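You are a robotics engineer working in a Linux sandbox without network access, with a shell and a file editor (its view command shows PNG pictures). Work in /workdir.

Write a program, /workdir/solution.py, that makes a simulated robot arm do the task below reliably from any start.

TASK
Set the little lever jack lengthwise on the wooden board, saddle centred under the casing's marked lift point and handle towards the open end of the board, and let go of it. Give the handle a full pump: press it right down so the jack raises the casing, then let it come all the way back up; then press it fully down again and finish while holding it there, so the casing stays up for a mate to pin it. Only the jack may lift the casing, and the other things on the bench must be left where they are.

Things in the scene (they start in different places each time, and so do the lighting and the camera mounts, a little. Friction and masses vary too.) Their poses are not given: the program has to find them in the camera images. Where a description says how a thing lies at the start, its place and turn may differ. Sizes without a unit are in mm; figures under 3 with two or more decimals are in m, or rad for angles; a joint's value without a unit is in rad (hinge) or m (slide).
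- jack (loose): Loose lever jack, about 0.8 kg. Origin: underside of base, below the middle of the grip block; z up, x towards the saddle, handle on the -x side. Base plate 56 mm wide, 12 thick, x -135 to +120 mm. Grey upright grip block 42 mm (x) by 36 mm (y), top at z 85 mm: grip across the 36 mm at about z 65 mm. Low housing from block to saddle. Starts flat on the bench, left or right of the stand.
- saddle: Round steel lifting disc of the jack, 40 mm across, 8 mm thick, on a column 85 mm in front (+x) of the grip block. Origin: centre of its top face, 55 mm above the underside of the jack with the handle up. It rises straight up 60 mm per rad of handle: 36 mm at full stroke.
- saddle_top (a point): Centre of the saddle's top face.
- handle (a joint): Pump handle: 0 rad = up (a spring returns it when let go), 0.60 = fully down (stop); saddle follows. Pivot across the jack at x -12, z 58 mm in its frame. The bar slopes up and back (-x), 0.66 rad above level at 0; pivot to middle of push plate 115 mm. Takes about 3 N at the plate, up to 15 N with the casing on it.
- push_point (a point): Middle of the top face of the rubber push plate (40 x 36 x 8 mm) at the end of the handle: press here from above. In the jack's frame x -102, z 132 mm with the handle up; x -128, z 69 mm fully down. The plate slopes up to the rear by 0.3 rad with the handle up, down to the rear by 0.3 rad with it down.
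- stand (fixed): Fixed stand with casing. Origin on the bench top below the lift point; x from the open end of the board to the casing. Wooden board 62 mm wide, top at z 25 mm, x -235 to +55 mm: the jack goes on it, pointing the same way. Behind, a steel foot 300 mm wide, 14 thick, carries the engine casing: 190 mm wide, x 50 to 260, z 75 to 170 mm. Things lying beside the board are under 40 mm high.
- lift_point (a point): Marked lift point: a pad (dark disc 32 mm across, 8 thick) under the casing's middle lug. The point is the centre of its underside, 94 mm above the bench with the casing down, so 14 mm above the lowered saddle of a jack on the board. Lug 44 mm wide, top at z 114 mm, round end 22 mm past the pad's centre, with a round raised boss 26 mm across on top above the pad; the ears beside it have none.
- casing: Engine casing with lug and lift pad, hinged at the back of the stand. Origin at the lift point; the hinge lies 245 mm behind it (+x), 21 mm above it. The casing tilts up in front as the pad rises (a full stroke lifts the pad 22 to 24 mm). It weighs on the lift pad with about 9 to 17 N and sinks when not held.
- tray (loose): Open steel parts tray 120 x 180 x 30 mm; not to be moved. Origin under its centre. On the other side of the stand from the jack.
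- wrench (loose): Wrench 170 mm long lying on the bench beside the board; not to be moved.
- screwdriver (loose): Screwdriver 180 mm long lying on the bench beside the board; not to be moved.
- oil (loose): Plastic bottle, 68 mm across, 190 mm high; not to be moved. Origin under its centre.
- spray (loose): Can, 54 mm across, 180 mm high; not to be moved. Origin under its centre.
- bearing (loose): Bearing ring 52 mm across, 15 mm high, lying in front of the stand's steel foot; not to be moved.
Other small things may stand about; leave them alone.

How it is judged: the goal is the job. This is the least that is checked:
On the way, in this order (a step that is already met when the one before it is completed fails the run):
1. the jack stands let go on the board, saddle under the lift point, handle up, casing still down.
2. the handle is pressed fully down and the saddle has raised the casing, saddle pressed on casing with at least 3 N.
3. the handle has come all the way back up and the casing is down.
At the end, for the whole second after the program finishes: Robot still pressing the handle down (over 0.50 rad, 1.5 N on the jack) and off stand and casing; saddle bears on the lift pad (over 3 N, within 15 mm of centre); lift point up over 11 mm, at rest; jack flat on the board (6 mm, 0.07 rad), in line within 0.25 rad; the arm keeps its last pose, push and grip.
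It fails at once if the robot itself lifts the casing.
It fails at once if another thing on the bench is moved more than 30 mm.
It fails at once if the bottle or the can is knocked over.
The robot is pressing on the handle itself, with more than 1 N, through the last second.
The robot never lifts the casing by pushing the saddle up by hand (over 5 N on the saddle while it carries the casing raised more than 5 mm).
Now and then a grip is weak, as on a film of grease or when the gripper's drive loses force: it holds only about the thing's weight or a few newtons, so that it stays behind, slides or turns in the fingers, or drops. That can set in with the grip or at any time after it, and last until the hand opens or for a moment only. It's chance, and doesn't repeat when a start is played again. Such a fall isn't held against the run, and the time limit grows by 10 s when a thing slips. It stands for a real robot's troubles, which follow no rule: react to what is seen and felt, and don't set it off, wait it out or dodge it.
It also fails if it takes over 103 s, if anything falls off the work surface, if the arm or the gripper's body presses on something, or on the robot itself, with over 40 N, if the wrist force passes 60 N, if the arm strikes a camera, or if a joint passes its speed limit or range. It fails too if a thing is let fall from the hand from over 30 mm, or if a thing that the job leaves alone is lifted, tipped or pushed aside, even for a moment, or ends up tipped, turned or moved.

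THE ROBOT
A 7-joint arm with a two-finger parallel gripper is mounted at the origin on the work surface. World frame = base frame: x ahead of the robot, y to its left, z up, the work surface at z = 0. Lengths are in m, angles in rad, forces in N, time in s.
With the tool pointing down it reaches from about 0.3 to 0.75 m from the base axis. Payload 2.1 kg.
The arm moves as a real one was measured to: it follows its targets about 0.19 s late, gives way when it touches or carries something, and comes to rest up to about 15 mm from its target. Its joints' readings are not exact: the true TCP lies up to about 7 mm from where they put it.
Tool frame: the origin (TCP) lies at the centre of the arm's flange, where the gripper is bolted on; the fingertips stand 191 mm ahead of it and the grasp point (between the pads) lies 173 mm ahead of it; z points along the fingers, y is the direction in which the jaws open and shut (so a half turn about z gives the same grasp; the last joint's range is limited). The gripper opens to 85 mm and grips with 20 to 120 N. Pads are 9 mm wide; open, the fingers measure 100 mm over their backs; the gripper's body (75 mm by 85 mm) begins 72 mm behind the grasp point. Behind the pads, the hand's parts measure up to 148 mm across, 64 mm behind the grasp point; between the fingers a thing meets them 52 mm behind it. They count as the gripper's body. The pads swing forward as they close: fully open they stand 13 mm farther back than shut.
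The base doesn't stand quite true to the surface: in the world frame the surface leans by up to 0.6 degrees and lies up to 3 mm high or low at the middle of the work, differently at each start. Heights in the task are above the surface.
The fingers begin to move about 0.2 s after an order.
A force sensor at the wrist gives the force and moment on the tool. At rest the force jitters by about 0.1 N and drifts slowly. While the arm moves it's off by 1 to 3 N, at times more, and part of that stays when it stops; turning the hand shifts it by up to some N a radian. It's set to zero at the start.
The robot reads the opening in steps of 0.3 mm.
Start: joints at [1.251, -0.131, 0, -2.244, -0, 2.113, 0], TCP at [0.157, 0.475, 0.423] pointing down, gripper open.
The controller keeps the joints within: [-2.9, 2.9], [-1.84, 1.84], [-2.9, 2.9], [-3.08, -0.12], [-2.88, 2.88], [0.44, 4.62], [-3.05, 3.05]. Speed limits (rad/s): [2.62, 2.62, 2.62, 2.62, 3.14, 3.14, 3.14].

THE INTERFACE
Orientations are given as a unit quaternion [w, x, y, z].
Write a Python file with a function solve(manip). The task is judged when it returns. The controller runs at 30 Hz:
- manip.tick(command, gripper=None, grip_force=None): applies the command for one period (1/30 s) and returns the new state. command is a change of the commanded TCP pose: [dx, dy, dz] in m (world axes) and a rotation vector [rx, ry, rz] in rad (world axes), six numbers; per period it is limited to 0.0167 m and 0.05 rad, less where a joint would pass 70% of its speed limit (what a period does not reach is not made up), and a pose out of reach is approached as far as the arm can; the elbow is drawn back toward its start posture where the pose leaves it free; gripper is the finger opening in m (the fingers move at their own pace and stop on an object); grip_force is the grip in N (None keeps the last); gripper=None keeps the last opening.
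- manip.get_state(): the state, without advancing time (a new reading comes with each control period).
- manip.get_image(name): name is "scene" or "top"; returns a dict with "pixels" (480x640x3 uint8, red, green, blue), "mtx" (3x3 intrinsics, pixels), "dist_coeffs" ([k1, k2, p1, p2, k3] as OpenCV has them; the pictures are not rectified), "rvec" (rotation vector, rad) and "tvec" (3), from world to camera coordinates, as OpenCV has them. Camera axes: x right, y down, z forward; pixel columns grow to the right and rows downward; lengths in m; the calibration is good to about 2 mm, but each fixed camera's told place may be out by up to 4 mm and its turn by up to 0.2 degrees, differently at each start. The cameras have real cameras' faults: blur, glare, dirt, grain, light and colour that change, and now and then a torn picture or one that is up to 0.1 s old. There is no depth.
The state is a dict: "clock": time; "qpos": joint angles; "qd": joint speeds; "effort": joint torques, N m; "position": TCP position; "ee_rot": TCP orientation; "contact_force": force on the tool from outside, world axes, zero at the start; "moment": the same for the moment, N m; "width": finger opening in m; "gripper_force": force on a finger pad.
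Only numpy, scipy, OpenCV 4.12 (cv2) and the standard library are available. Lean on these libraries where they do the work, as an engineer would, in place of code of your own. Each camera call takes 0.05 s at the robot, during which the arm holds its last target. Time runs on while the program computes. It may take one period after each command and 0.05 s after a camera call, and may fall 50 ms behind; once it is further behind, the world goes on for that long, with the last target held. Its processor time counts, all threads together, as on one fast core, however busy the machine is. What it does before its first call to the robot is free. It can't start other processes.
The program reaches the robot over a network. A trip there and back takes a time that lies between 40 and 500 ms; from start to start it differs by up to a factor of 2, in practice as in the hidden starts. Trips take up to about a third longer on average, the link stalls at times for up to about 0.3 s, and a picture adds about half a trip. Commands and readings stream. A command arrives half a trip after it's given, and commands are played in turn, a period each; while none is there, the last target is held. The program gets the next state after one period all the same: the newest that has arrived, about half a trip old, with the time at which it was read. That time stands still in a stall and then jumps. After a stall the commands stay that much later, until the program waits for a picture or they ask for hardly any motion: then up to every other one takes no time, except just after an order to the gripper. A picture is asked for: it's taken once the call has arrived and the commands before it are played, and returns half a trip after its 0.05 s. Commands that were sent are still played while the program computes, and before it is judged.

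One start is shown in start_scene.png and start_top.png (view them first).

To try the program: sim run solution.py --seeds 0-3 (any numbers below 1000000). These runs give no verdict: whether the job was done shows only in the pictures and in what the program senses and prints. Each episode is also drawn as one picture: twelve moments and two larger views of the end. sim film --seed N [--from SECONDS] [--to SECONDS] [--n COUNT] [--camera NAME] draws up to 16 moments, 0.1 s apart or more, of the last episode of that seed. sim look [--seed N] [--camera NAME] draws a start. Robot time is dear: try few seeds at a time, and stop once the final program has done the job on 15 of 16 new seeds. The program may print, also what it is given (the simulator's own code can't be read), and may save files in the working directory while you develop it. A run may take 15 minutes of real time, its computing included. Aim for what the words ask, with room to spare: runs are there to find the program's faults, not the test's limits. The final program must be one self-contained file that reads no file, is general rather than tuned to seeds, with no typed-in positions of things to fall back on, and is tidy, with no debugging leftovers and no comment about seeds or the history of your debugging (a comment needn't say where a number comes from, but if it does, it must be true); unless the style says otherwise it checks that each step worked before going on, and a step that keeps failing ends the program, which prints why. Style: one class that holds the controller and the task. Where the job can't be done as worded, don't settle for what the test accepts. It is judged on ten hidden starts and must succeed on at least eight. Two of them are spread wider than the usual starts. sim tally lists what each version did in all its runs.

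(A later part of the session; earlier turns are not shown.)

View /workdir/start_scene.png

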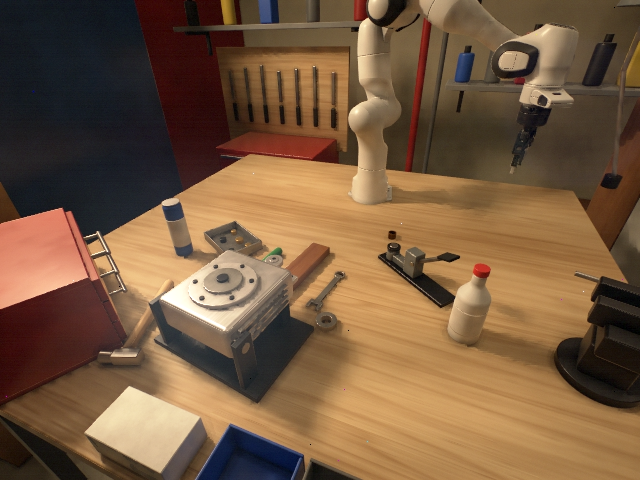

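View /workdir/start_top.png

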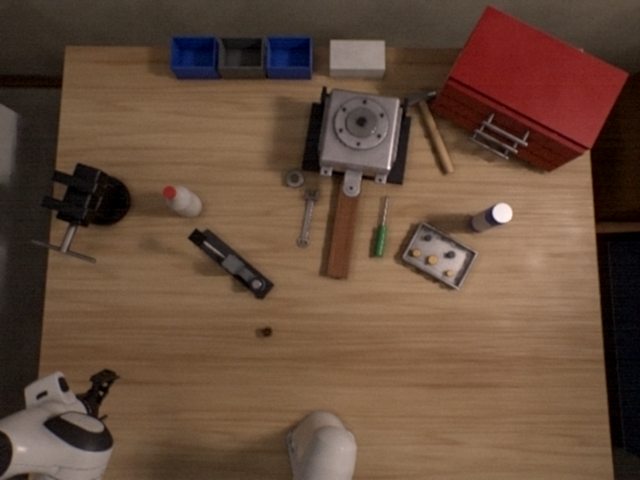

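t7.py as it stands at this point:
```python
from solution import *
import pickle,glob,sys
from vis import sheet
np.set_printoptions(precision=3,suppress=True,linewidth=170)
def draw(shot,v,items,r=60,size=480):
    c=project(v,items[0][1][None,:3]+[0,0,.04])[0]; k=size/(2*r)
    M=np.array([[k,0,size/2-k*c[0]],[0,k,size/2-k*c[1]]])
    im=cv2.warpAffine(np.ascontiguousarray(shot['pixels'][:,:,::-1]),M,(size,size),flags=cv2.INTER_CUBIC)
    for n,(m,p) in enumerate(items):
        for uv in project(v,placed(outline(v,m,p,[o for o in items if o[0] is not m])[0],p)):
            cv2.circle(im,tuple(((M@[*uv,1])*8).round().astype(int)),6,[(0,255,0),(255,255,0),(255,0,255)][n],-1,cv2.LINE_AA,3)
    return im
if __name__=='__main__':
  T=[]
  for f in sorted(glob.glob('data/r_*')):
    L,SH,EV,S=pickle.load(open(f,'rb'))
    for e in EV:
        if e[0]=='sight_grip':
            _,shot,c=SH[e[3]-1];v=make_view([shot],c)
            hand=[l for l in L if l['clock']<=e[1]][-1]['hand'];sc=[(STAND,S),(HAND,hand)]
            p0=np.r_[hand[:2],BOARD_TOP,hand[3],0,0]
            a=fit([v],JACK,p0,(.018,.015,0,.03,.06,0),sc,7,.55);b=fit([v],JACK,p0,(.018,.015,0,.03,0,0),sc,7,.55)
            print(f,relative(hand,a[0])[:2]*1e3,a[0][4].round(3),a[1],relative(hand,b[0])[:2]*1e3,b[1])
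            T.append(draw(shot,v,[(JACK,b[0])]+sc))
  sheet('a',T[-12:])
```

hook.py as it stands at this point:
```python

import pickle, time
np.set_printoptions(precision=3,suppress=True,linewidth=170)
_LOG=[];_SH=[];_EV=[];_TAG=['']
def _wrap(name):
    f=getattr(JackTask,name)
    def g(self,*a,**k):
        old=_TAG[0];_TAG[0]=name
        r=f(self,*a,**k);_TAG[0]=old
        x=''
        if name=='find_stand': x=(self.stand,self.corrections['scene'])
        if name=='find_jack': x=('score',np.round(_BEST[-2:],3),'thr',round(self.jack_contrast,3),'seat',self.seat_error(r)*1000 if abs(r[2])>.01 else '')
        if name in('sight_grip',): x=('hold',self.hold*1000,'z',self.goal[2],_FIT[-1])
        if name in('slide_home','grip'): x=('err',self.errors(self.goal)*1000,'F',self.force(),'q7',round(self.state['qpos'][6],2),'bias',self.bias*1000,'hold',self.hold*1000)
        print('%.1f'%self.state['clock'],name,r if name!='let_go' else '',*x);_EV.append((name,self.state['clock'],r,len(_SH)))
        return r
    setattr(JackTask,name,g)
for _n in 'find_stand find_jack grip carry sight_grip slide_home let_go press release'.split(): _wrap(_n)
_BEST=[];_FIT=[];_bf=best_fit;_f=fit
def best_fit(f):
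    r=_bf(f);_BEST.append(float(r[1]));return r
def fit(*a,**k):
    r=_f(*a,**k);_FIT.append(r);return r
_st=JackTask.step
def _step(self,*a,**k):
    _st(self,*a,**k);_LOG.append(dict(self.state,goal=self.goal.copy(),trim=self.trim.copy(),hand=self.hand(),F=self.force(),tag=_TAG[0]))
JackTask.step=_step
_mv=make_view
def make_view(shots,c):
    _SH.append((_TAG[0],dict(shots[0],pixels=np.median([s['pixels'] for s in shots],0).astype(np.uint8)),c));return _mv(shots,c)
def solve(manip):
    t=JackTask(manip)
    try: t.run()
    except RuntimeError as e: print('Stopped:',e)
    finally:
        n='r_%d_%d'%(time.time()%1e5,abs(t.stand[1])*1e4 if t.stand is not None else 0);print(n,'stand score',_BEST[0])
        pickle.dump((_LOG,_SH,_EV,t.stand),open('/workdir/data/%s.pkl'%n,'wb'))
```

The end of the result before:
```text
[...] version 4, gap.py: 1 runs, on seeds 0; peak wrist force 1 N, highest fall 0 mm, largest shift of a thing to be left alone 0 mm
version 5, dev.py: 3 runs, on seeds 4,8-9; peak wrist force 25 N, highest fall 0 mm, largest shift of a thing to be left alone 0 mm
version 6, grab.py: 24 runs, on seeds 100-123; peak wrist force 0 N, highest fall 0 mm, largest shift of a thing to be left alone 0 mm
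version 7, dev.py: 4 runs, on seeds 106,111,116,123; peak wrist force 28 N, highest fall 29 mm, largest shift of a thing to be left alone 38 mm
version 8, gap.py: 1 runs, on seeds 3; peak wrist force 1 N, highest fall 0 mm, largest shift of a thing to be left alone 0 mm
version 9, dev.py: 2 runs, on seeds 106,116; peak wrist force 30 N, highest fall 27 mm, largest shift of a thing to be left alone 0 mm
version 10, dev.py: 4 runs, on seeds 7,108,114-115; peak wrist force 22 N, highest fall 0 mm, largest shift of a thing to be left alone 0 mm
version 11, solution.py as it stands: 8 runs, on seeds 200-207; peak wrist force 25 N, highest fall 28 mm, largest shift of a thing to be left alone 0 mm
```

```bash
cd /workdir; sim film --seed 203 --from 24.5 --to 29 --n 16 --camera scene; sim film --seed 203 --from 10 --to 13.5 --n 16 --camera scene
```

```text
picture: /workdir/pics/part_0_203.png
picture: /workdir/pics/part_1_203.png
```

View /workdir/pics/part_0_203.png

View /workdir/pics/part_1_203.png

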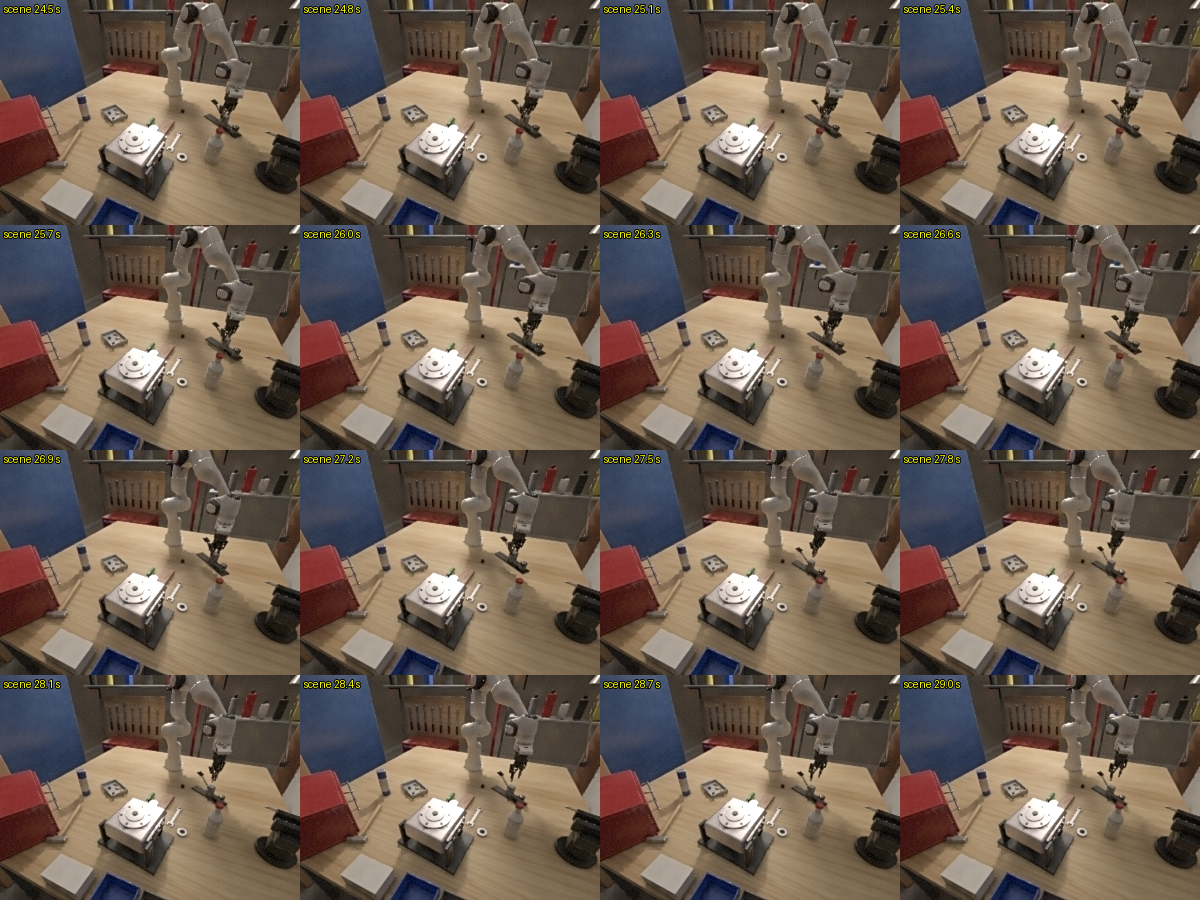

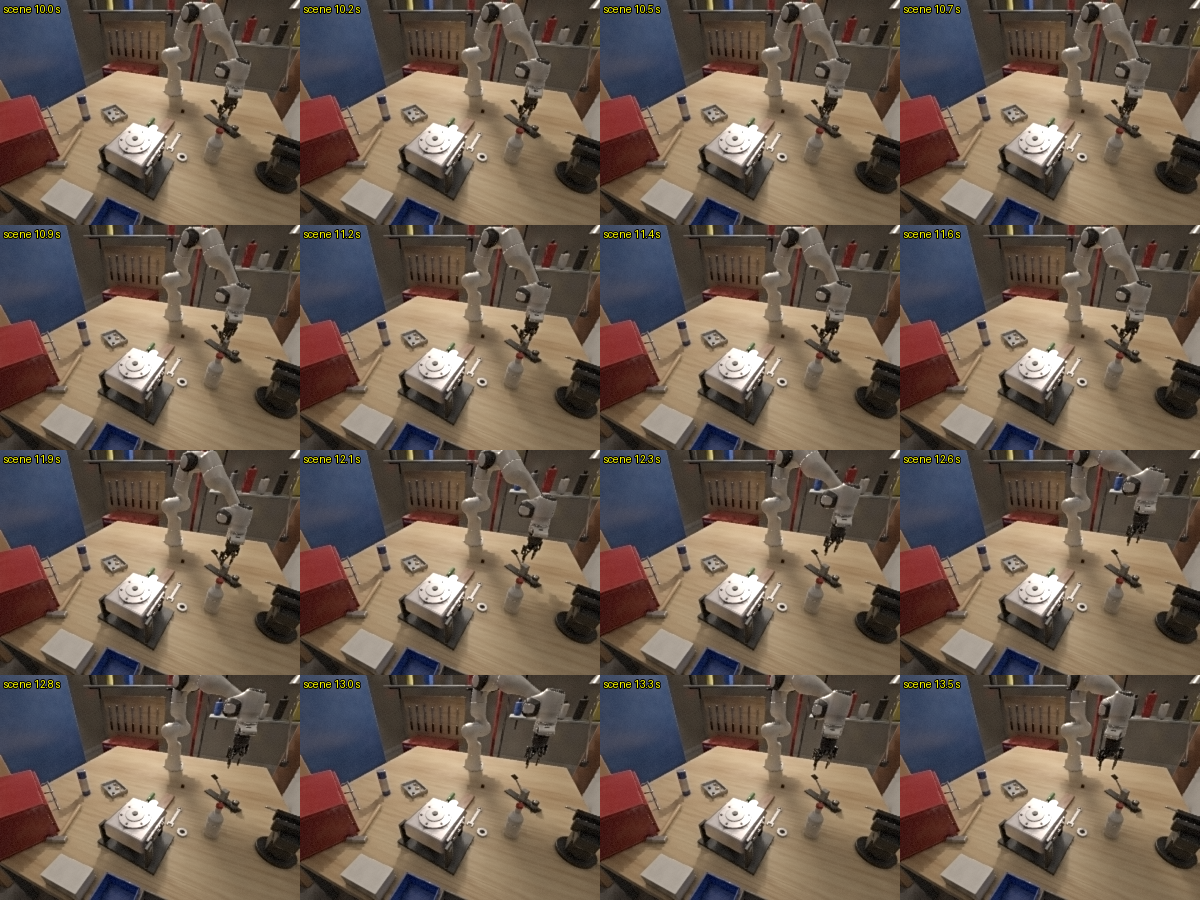

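```bash
cd /workdir; sim run solution.py --seeds 208-215; sim tally | tail -1
```

```text
seed 208: ran (52.38 s, 3.93 s of it while the program computed)
  peaks (forces smoothed over 0.04 s; joint_speed as a share of its limit): {'wrist_N': 25.44, 'joint_speed': 0.46}
  printed:
    Jack seated, saddle off centre by [-2.  -0.7] mm.
    Pressed 67 mm with 24 N: casing up 25 mm.
    Let up: handle at -0.02 rad, casing up -0 mm, saddle 4 mm off centre.
    Pressed 68 mm with 22 N: casing up 25 mm.
seed 209: ran (71.76 s, 4.97 s of it while the program computed)
  peaks (forces smoothed over 0.04 s; joint_speed as a share of its limit): {'wrist_N': 22.05, 'joint_speed': 0.44}
  printed:
    Jack seated, saddle off centre by [ 1.6 -2.2] mm.
    Pressed 65 mm with 21 N: casing up 23 mm.
    Let up: handle at -0.00 rad, casing up -2 mm, saddle 9 mm off centre.
    Pressed 64 mm with 21 N: casing up 23 mm.
seed 210: ran (54.58 s, 4.33 s of it while the program computed)
  peaks (forces smoothed over 0.04 s; joint_speed as a share of its limit): {'wrist_N': 23.37, 'joint_speed': 0.43}
  printed:
    Jack seated, saddle off centre by [ 3.8 -0.7] mm.
    Pressed 64 mm with 22 N: casing up 26 mm.
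    Let up: handle at -0.01 rad, casing up 0 mm, saddle 2 mm off centre.
    Pressed 64 mm with 23 N: casing up 26 mm.
seed 211: ran (53.68 s, 4.83 s of it while the program computed)
  peaks (forces smoothed over 0.04 s; joint_speed as a share of its limit): {'wrist_N': 23.75, 'joint_speed': 0.45}
  printed:
    Jack seated, saddle off centre by [-3.6  0.4] mm.
    Pressed 69 mm with 23 N: casing up 25 mm.
    Let up: handle at 0.01 rad, casing up -0 mm, saddle 8 mm off centre.
    Pressed 69 mm with 21 N: casing up 24 mm.
seed 212: ran (49.33 s, 4.33 s of it while the program computed)
  peaks (forces smoothed over 0.04 s; joint_speed as a share of its limit): {'wrist_N': 21.96, 'joint_speed': 0.44}
  printed:
    Jack seated, saddle off centre by [-3.2 -0.4] mm.
    Pressed 65 mm with 20 N: casing up 24 mm.
    Let up: handle at 0.01 rad, casing up -1 mm, saddle 1 mm off centre.
    Pressed 67 mm with 21 N: casing up 24 mm.
seed 213: ran (104.32 s, 8.47 s of it while the program computed)
  peaks (forces smoothed over 0.04 s; joint_speed as a share of its limit): {'wrist_N': 23.83, 'joint_speed': 0.64}
  printed:
    The jack is not held as it should be: letting go to look again.
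    The jack is not held as it should be: letting go to look again.
    The jack is not held as it should be: letting go to look again.
    Jack seated, saddle off centre by [0.9 1.3] mm.
    Pressed 62 mm with 22 N: casing up 25 mm.
    Let up: handle at 0.01 rad, casing up 0 mm, saddle 3 mm off centre.
    Pressed 65 mm with 22 N: casing up 25 mm.
seed 214: ran (53.98 s, 4.14 s of it while the program computed)
  peaks (forces smoothed over 0.04 s; joint_speed as a share of its limit): {'wrist_N': 22.55, 'joint_speed': 0.44}
  printed:
    Jack seated, saddle off centre by [0.2 0.6] mm.
    Pressed 68 mm with 21 N: casing up 26 mm.
    Let up: handle at -0.02 rad, casing up 1 mm, saddle 2 mm off centre.
    Pressed 66 mm with 21 N: casing up 26 mm.
seed 215: ran (68.75 s, 5.37 s of it while the program computed)
  peaks (forces smoothed over 0.04 s; joint_speed as a share of its limit): {'wrist_N': 20.34, 'joint_speed': 0.42}
  printed:
    Jack seated, saddle off centre by [3.  3.6] mm.
    Pressed 67 mm with 19 N: casing up 23 mm.
    Let up: handle at 0.00 rad, casing up -1 mm, saddle 5 mm off centre.
    Pressed 65 mm with 20 N: casing up 23 mm.
seed 208 drawn, picture: /workdir/pics/film_69_208.png
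seed 209 drawn, picture: /workdir/pics/film_69_209.png
seed 210 drawn, picture: /workdir/pics/film_69_210.png
seed 211 drawn, picture: /workdir/pics/film_69_211.png
seed 212 drawn, picture: /workdir/pics/film_69_212.png
seed 213 drawn, picture: /workdir/pics/film_69_213.png
seed 214 drawn, picture: /workdir/pics/film_69_214.png
seed 215 drawn, picture: /workdir/pics/film_69_215.png
8 run
version 11, solution.py as it stands: 16 runs, on seeds 200-215; peak wrist force 25 N, highest fall 28 mm, largest shift of a thing to be left alone 0 mm
```

View /workdir/pics/film_69_213.png

```bash
cd /workdir; sim film --seed 213 --from 8 --to 38 --n 16 --camera scene; sim film --seed 213 --from 40 --to 82 --n 16 --camera scene
```

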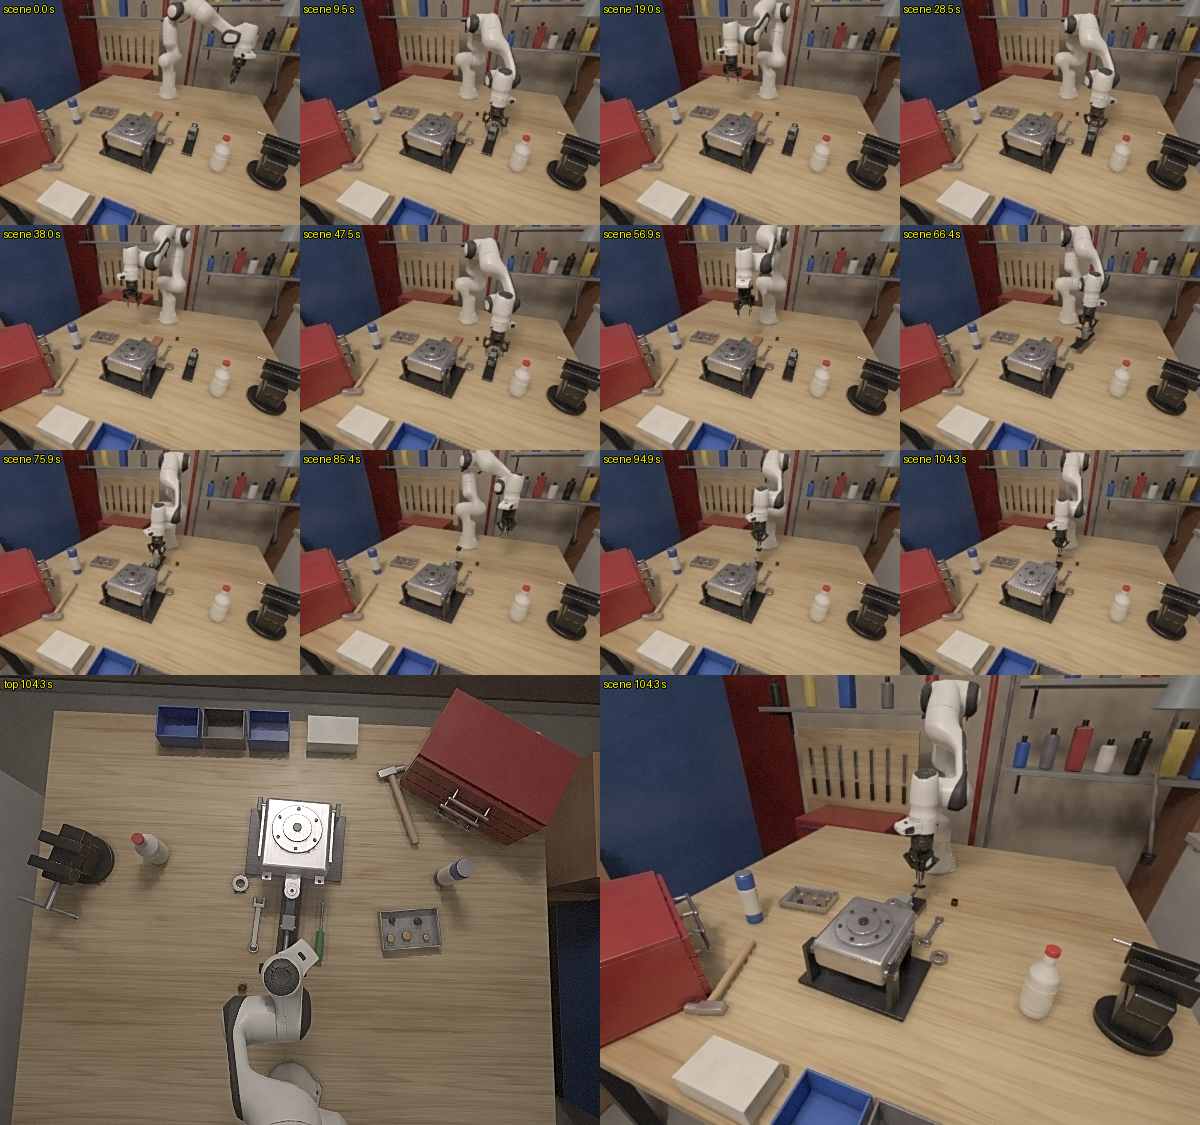

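```text
picture: /workdir/pics/part_2_213.png
picture: /workdir/pics/part_3_213.png
```

```bash
cd /workdir; cat solution.py hook.py > dev.py; sim run dev.py --seeds 211,213 | tee o.txt; cat > t12.py <<'E'
from t7 import *
import re
for n in re.findall(r'r_\d+_\d+',open('o.txt').read()):
    L,SH,EV,S=pickle.load(open('data/%s.pkl'%n,'rb'))
    e=[e for e in EV if e[0]=='find_jack'][-1];j=e[2]
    for tag,shot,c in SH[e[3]-2:]:
        v=make_view([shot],c);p,q=fit([v],JACK[:4],j,(.008,.008,0,.03,0,0),[(STAND,S)],5)
        print(n,tag,'scene' if c.any() else 'top',relative(shifted(p,[.085,0,0]),S)[:2]*1e3,q)
    print('min pad force in carry',min(l['gripper_force'] for l in L if l['tag']=='carry'),'max |Fxy| pump',max(np.hypot(*l['F'][:2]) for l in L if l['tag'] in('press','release')))
E
python3 t12.py
```

```text
seed 211: ran (52.74 s, 3.04 s of it while the program computed)
  peaks (forces smoothed over 0.04 s; joint_speed as a share of its limit): {'wrist_N': 24.13, 'joint_speed': 0.45}
  printed:
    0.0 find_stand None [ 0.679 -0.038  0.     0.07   0.     0.   ] [-0.002 -0.004 -0.01  -0.001  0.     0.   ]
    0.0 find_jack [ 0.564  0.293  0.    -1.842  0.     0.   ] score [0.312 0.366] thr 0.238 seat 
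    11.5 grip True err [-4.555  0.64  -2.829  1.086 -4.776 -9.602] F [ 0.609 -0.833  1.728] q7 2.3 bias [0. 0.] hold [ 0.809  0.    65.159 -0.147  0.117 -0.462]
    21.1 sight_grip True hold [ 21.587   3.26   64.673 -43.126  -5.623  -3.659] z 0.09067250563638882 (array([ 0.496, -0.055,  0.028,  0.114,  0.023,  0.   ]), np.float32(0.49359187))
    21.1 carry True
    24.9 slide_home None err [ 0.037 -0.738  1.771  1.149  2.696 -3.515] F [-1.016 -0.797 -3.288] q7 -0.09 bias [8.   3.26] hold [ 21.587   3.26   64.673 -43.126  -5.623  -3.659]
    29.0 let_go 
    29.0 find_jack [ 0.593 -0.042  0.025  0.045  0.     0.   ] score [0.394 0.416] thr 0.238 seat [ -0.493   0.041   0.    -24.569   0.      0.   ]
    Jack seated, saddle off centre by [-0.5  0. ] mm.
    Pressed 69 mm with 23 N: casing up 25 mm.
    40.8 press True
    Let up: handle at -0.01 rad, casing up -0 mm, saddle 6 mm off centre.
    44.2 release True
    Pressed 67 mm with 21 N: casing up 26 mm.
    51.4 press True
    r_23186_377 stand score 0.312040239572525
seed 213: ran (50.32 s, 2.73 s of it while the program computed)
  peaks (forces smoothed over 0.04 s; joint_speed as a share of its limit): {'wrist_N': 24.15, 'joint_speed': 0.64}
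  printed:
    0.0 find_stand None [ 0.56   0.016  0.    -0.047  0.     0.   ] [-0.003 -0.003 -0.01  -0.007  0.     0.   ]
    0.0 find_jack [ 0.529  0.291  0.    -3.193  0.     0.   ] score [0.337 0.52 ] thr 0.338 seat 
    10.4 grip True err [ 0.287 -0.67  -1.289 -2.957 -0.25   3.017] F [-1.915 -1.052  3.182] q7 -2.62 bias [0. 0.] hold [ 1.507  0.    65.61   4.846 -3.267 -6.395]
    21.1 sight_grip True hold [ 21.401   1.496  64.881 -17.527  -4.647   0.267] z 0.09088058063983795 (array([ 0.37 ,  0.021,  0.022, -0.03 ,  0.009,  0.   ]), np.float32(0.5604502))
    21.1 carry True
    25.0 slide_home None err [ 0.881 -0.231  0.966  0.849 -0.09  -0.554] F [-0.83   0.367 -3.188] q7 0.11 bias [8.    1.496] hold [ 21.401   1.496  64.881 -17.527  -4.647   0.267]
    28.9 let_go 
    28.9 find_jack [ 0.477  0.022  0.025 -0.063  0.     0.   ] score [0.494 0.509] thr 0.338 seat [  1.313   0.906   0.    -15.612   0.      0.   ]
    Jack seated, saddle off centre by [1.3 0.9] mm.
    Pressed 62 mm with 24 N: casing up 26 mm.
    39.2 press True
    Let up: handle at 0.01 rad, casing up 1 mm, saddle 3 mm off centre.
    42.3 release True
    Pressed 65 mm with 23 N: casing up 25 mm.
    48.9 press True
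    r_23179_158 stand score 0.33717644214630127
seed 211 drawn, picture: /workdir/pics/film_71_211.png
seed 213 drawn, picture: /workdir/pics/film_71_213.png
2 run
r_23186_377 find_jack top [ 3.045 -1.065] 0.38376454
r_23186_377 find_jack scene [-4.766  2.966] 0.4956626
r_23186_377 press scene [-3.278  3.077] 0.44526175
r_23186_377 release scene [-4.649  2.552] 0.5066415
r_23186_377 press scene [-3.416  2.849] 0.45716482
min pad force in carry 80.72667363274377 max |Fxy| pump 4.759137456725524
r_23179_158 find_jack top [3.188 1.107] 0.46850374
r_23179_158 find_jack scene [-0.495  5.939] 0.57597435
r_23179_158 press scene [-0.926  6.896] 0.5219391
r_23179_158 release scene [-0.495  5.939] 0.56921303
r_23179_158 press scene [-0.926  6.896] 0.5238537
min pad force in carry 81.12319483654574 max |Fxy| pump 3.713867285534334
```

```bash
cd /workdir; python3 - <<'E'
import cv2,numpy as np
T=[]
for s in range(200,216):
    im=cv2.imread('pics/film_%d_%d.png'%(61 if s<208 else 69,s))
    t=np.hstack([im[755:985,190:390],im[825:1055,780:1010]]);t=cv2.resize(t,None,fx=1.12,fy=1.12)
    cv2.putText(t,str(s),(5,20),0,.7,(0,255,255),2);T.append(t)
cv2.imwrite('pics/ends.png',np.vstack([np.hstack(T[i:i+4]) for i in range(0,16,4)]))
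E
sed -n 1,48p solution.py; grep -nE "open\(|pickle|seed" solution.py; sim tally | tail -3
```

View /workdir/pics/ends.png

```text
"""Set the lever jack under the casing's lift point, pump it once and hold it down.

A pose is [x, y, z, yaw, pitch, roll] in the world frame. The hand's pose is that
of the grasp point, with all angles zero when the fingers point straight down.
Things are found by fitting the outlines of their models to the camera pictures.
"""
from collections import deque
from types import SimpleNamespace

import cv2
import numpy as np
from scipy.spatial import ConvexHull
from scipy.spatial.transform import Rotation
from scipy.stats import qmc

X, Z = 0, 2
RATE = 30
TOOL_LENGTH = 0.173         # flange to grasp point
FINGERTIP = 0.018           # grasp point to fingertips
FINGERS_DOWN = Rotation.from_rotvec([np.pi, 0, 0])
STIFFNESS = 500.0           # N/m, of the arm at the fingers
COUPLING = 0.4              # pressing down pushes outward, unless the target moves in by this share of its sinking
TRIM_P, TRIM_I = 0.4, 1.7   # gains of the trim; the integral one in 1/s
TRIM_LIMIT = np.array([0.04, 0.04, 0.08, 0.12, 0.12, 0.12])
LEVER = np.array([1, 1, 1, 0.2, 0.2, 0.2])   # weighs a turn against a shift
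WRIST_RANGE = 3.0
OPENING = 0.072
FIRM_GRIP, LIGHT_GRIP = 80, 20

BOARD_TOP = 0.025
GRIP_HEIGHT = 0.064         # above the jack's underside
CARRY_HEIGHT = 0.065        # of the jack's underside
TRAVEL_HEIGHT = 0.25        # of the grasp point; clears the bottle and the can
SEAT_X = -0.085             # the jack along the board, saddle under the lift point
LANDING_X = -0.165          # the jack along the board, all of it clear of the lug
TURNING_X = -0.19           # the jack along the board, with room to turn
JACK_WEIGHT = 7.8
PIVOT = np.array([-0.012, 0, 0.058])        # of the handle, in the jack's frame
PUSH_ARM = np.array([-0.090, 0, 0.074])     # pivot to push point, handle up
STROKE = 0.063              # fall of the push point over a full stroke
HINGE = np.array([0.245, 0, 0.115])         # of the casing, in the stand's frame
PRESS_MARGIN = 4.0          # N on the handle's stop, beyond what the casing takes
PRESS_LIMIT = 26.0
LOADED_HANDLE = 7.0         # N; the handle takes this much only with the casing on the saddle
LEAST_CONTRAST = 0.21       # of an outline that counts as seen
HURRY_AFTER = 55.0          # s; later, there is no time to refine a fair seating


115:TRIALS = np.vstack([np.zeros(6), 2 * qmc.Sobol(6, seed=0).random(1024) - 1]).astype(np.float32)
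version 10, dev.py: 4 runs, on seeds 7,108,114-115; peak wrist force 22 N, highest fall 0 mm, largest shift of a thing to be left alone 0 mm
version 11, solution.py as it stands: 16 runs, on seeds 200-215; peak wrist force 25 N, highest fall 28 mm, largest shift of a thing to be left alone 0 mm
version 12, dev.py: 2 runs, on seeds 211,213; peak wrist force 24 N, highest fall 0 mm, largest shift of a thing to be left alone 0 mm
```

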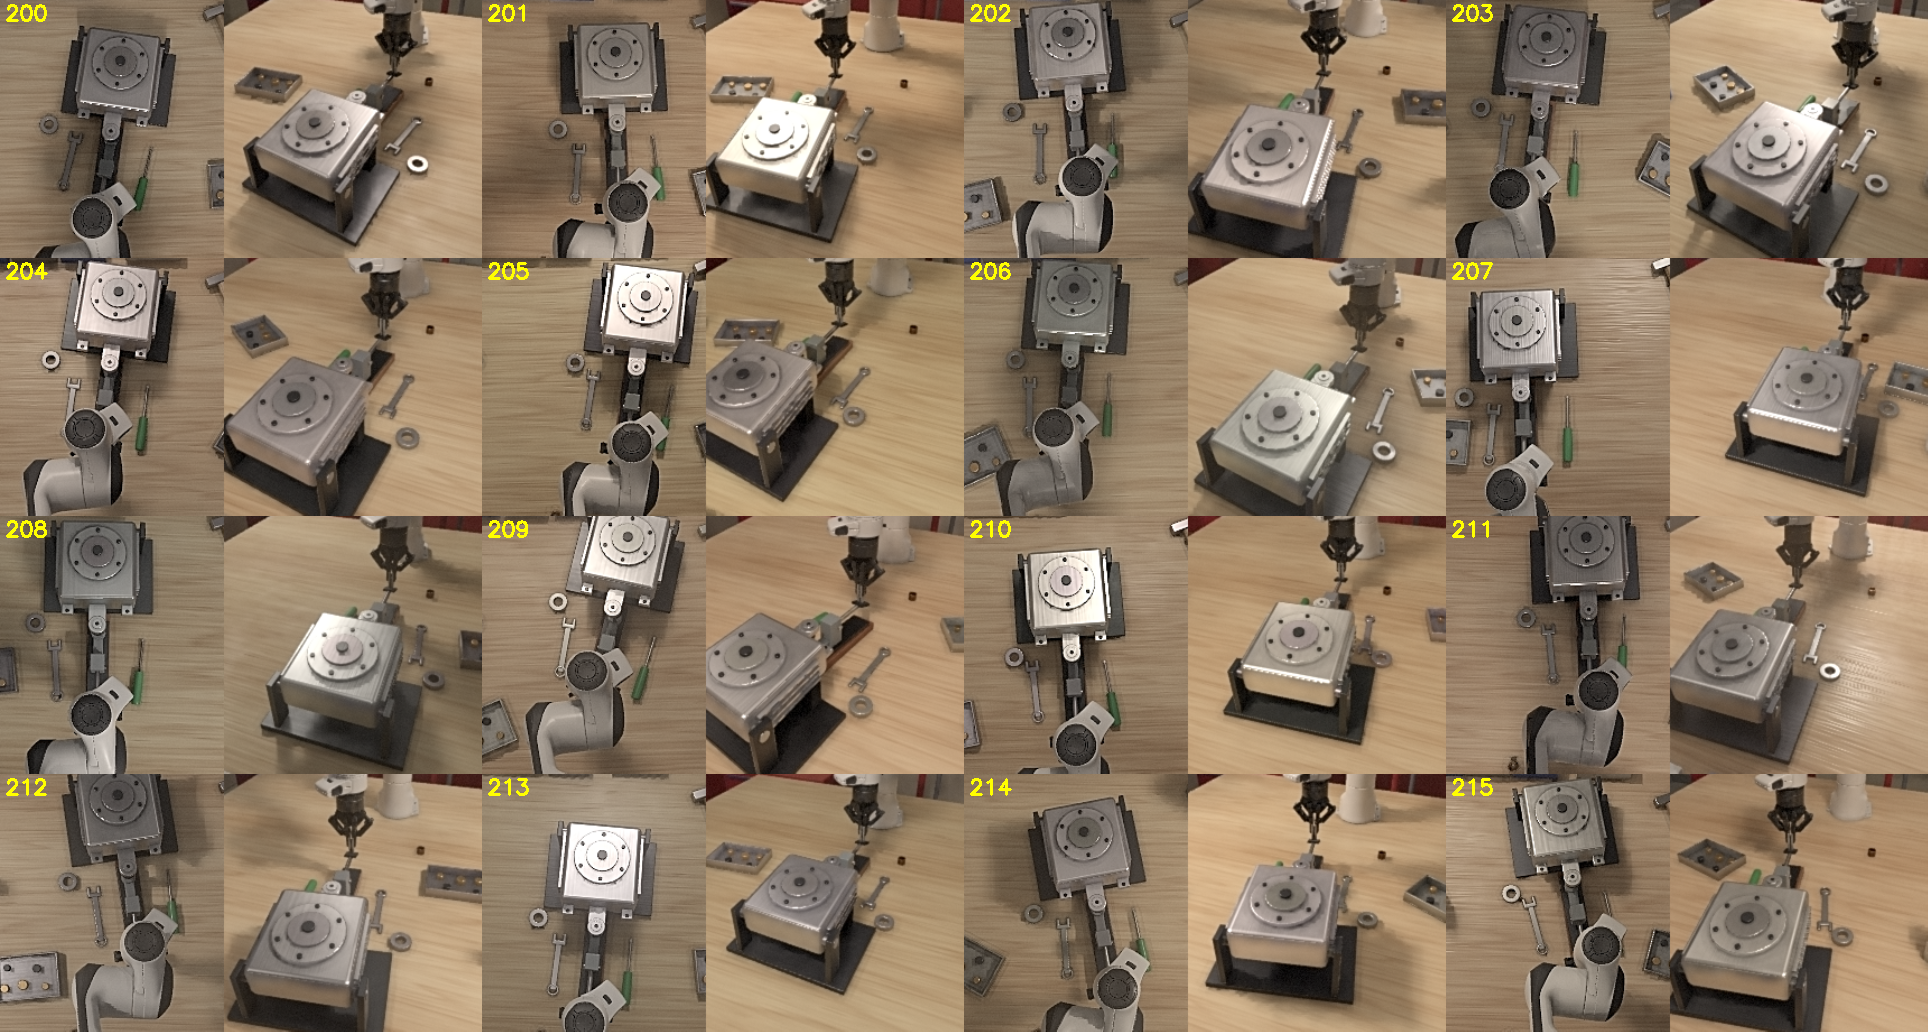

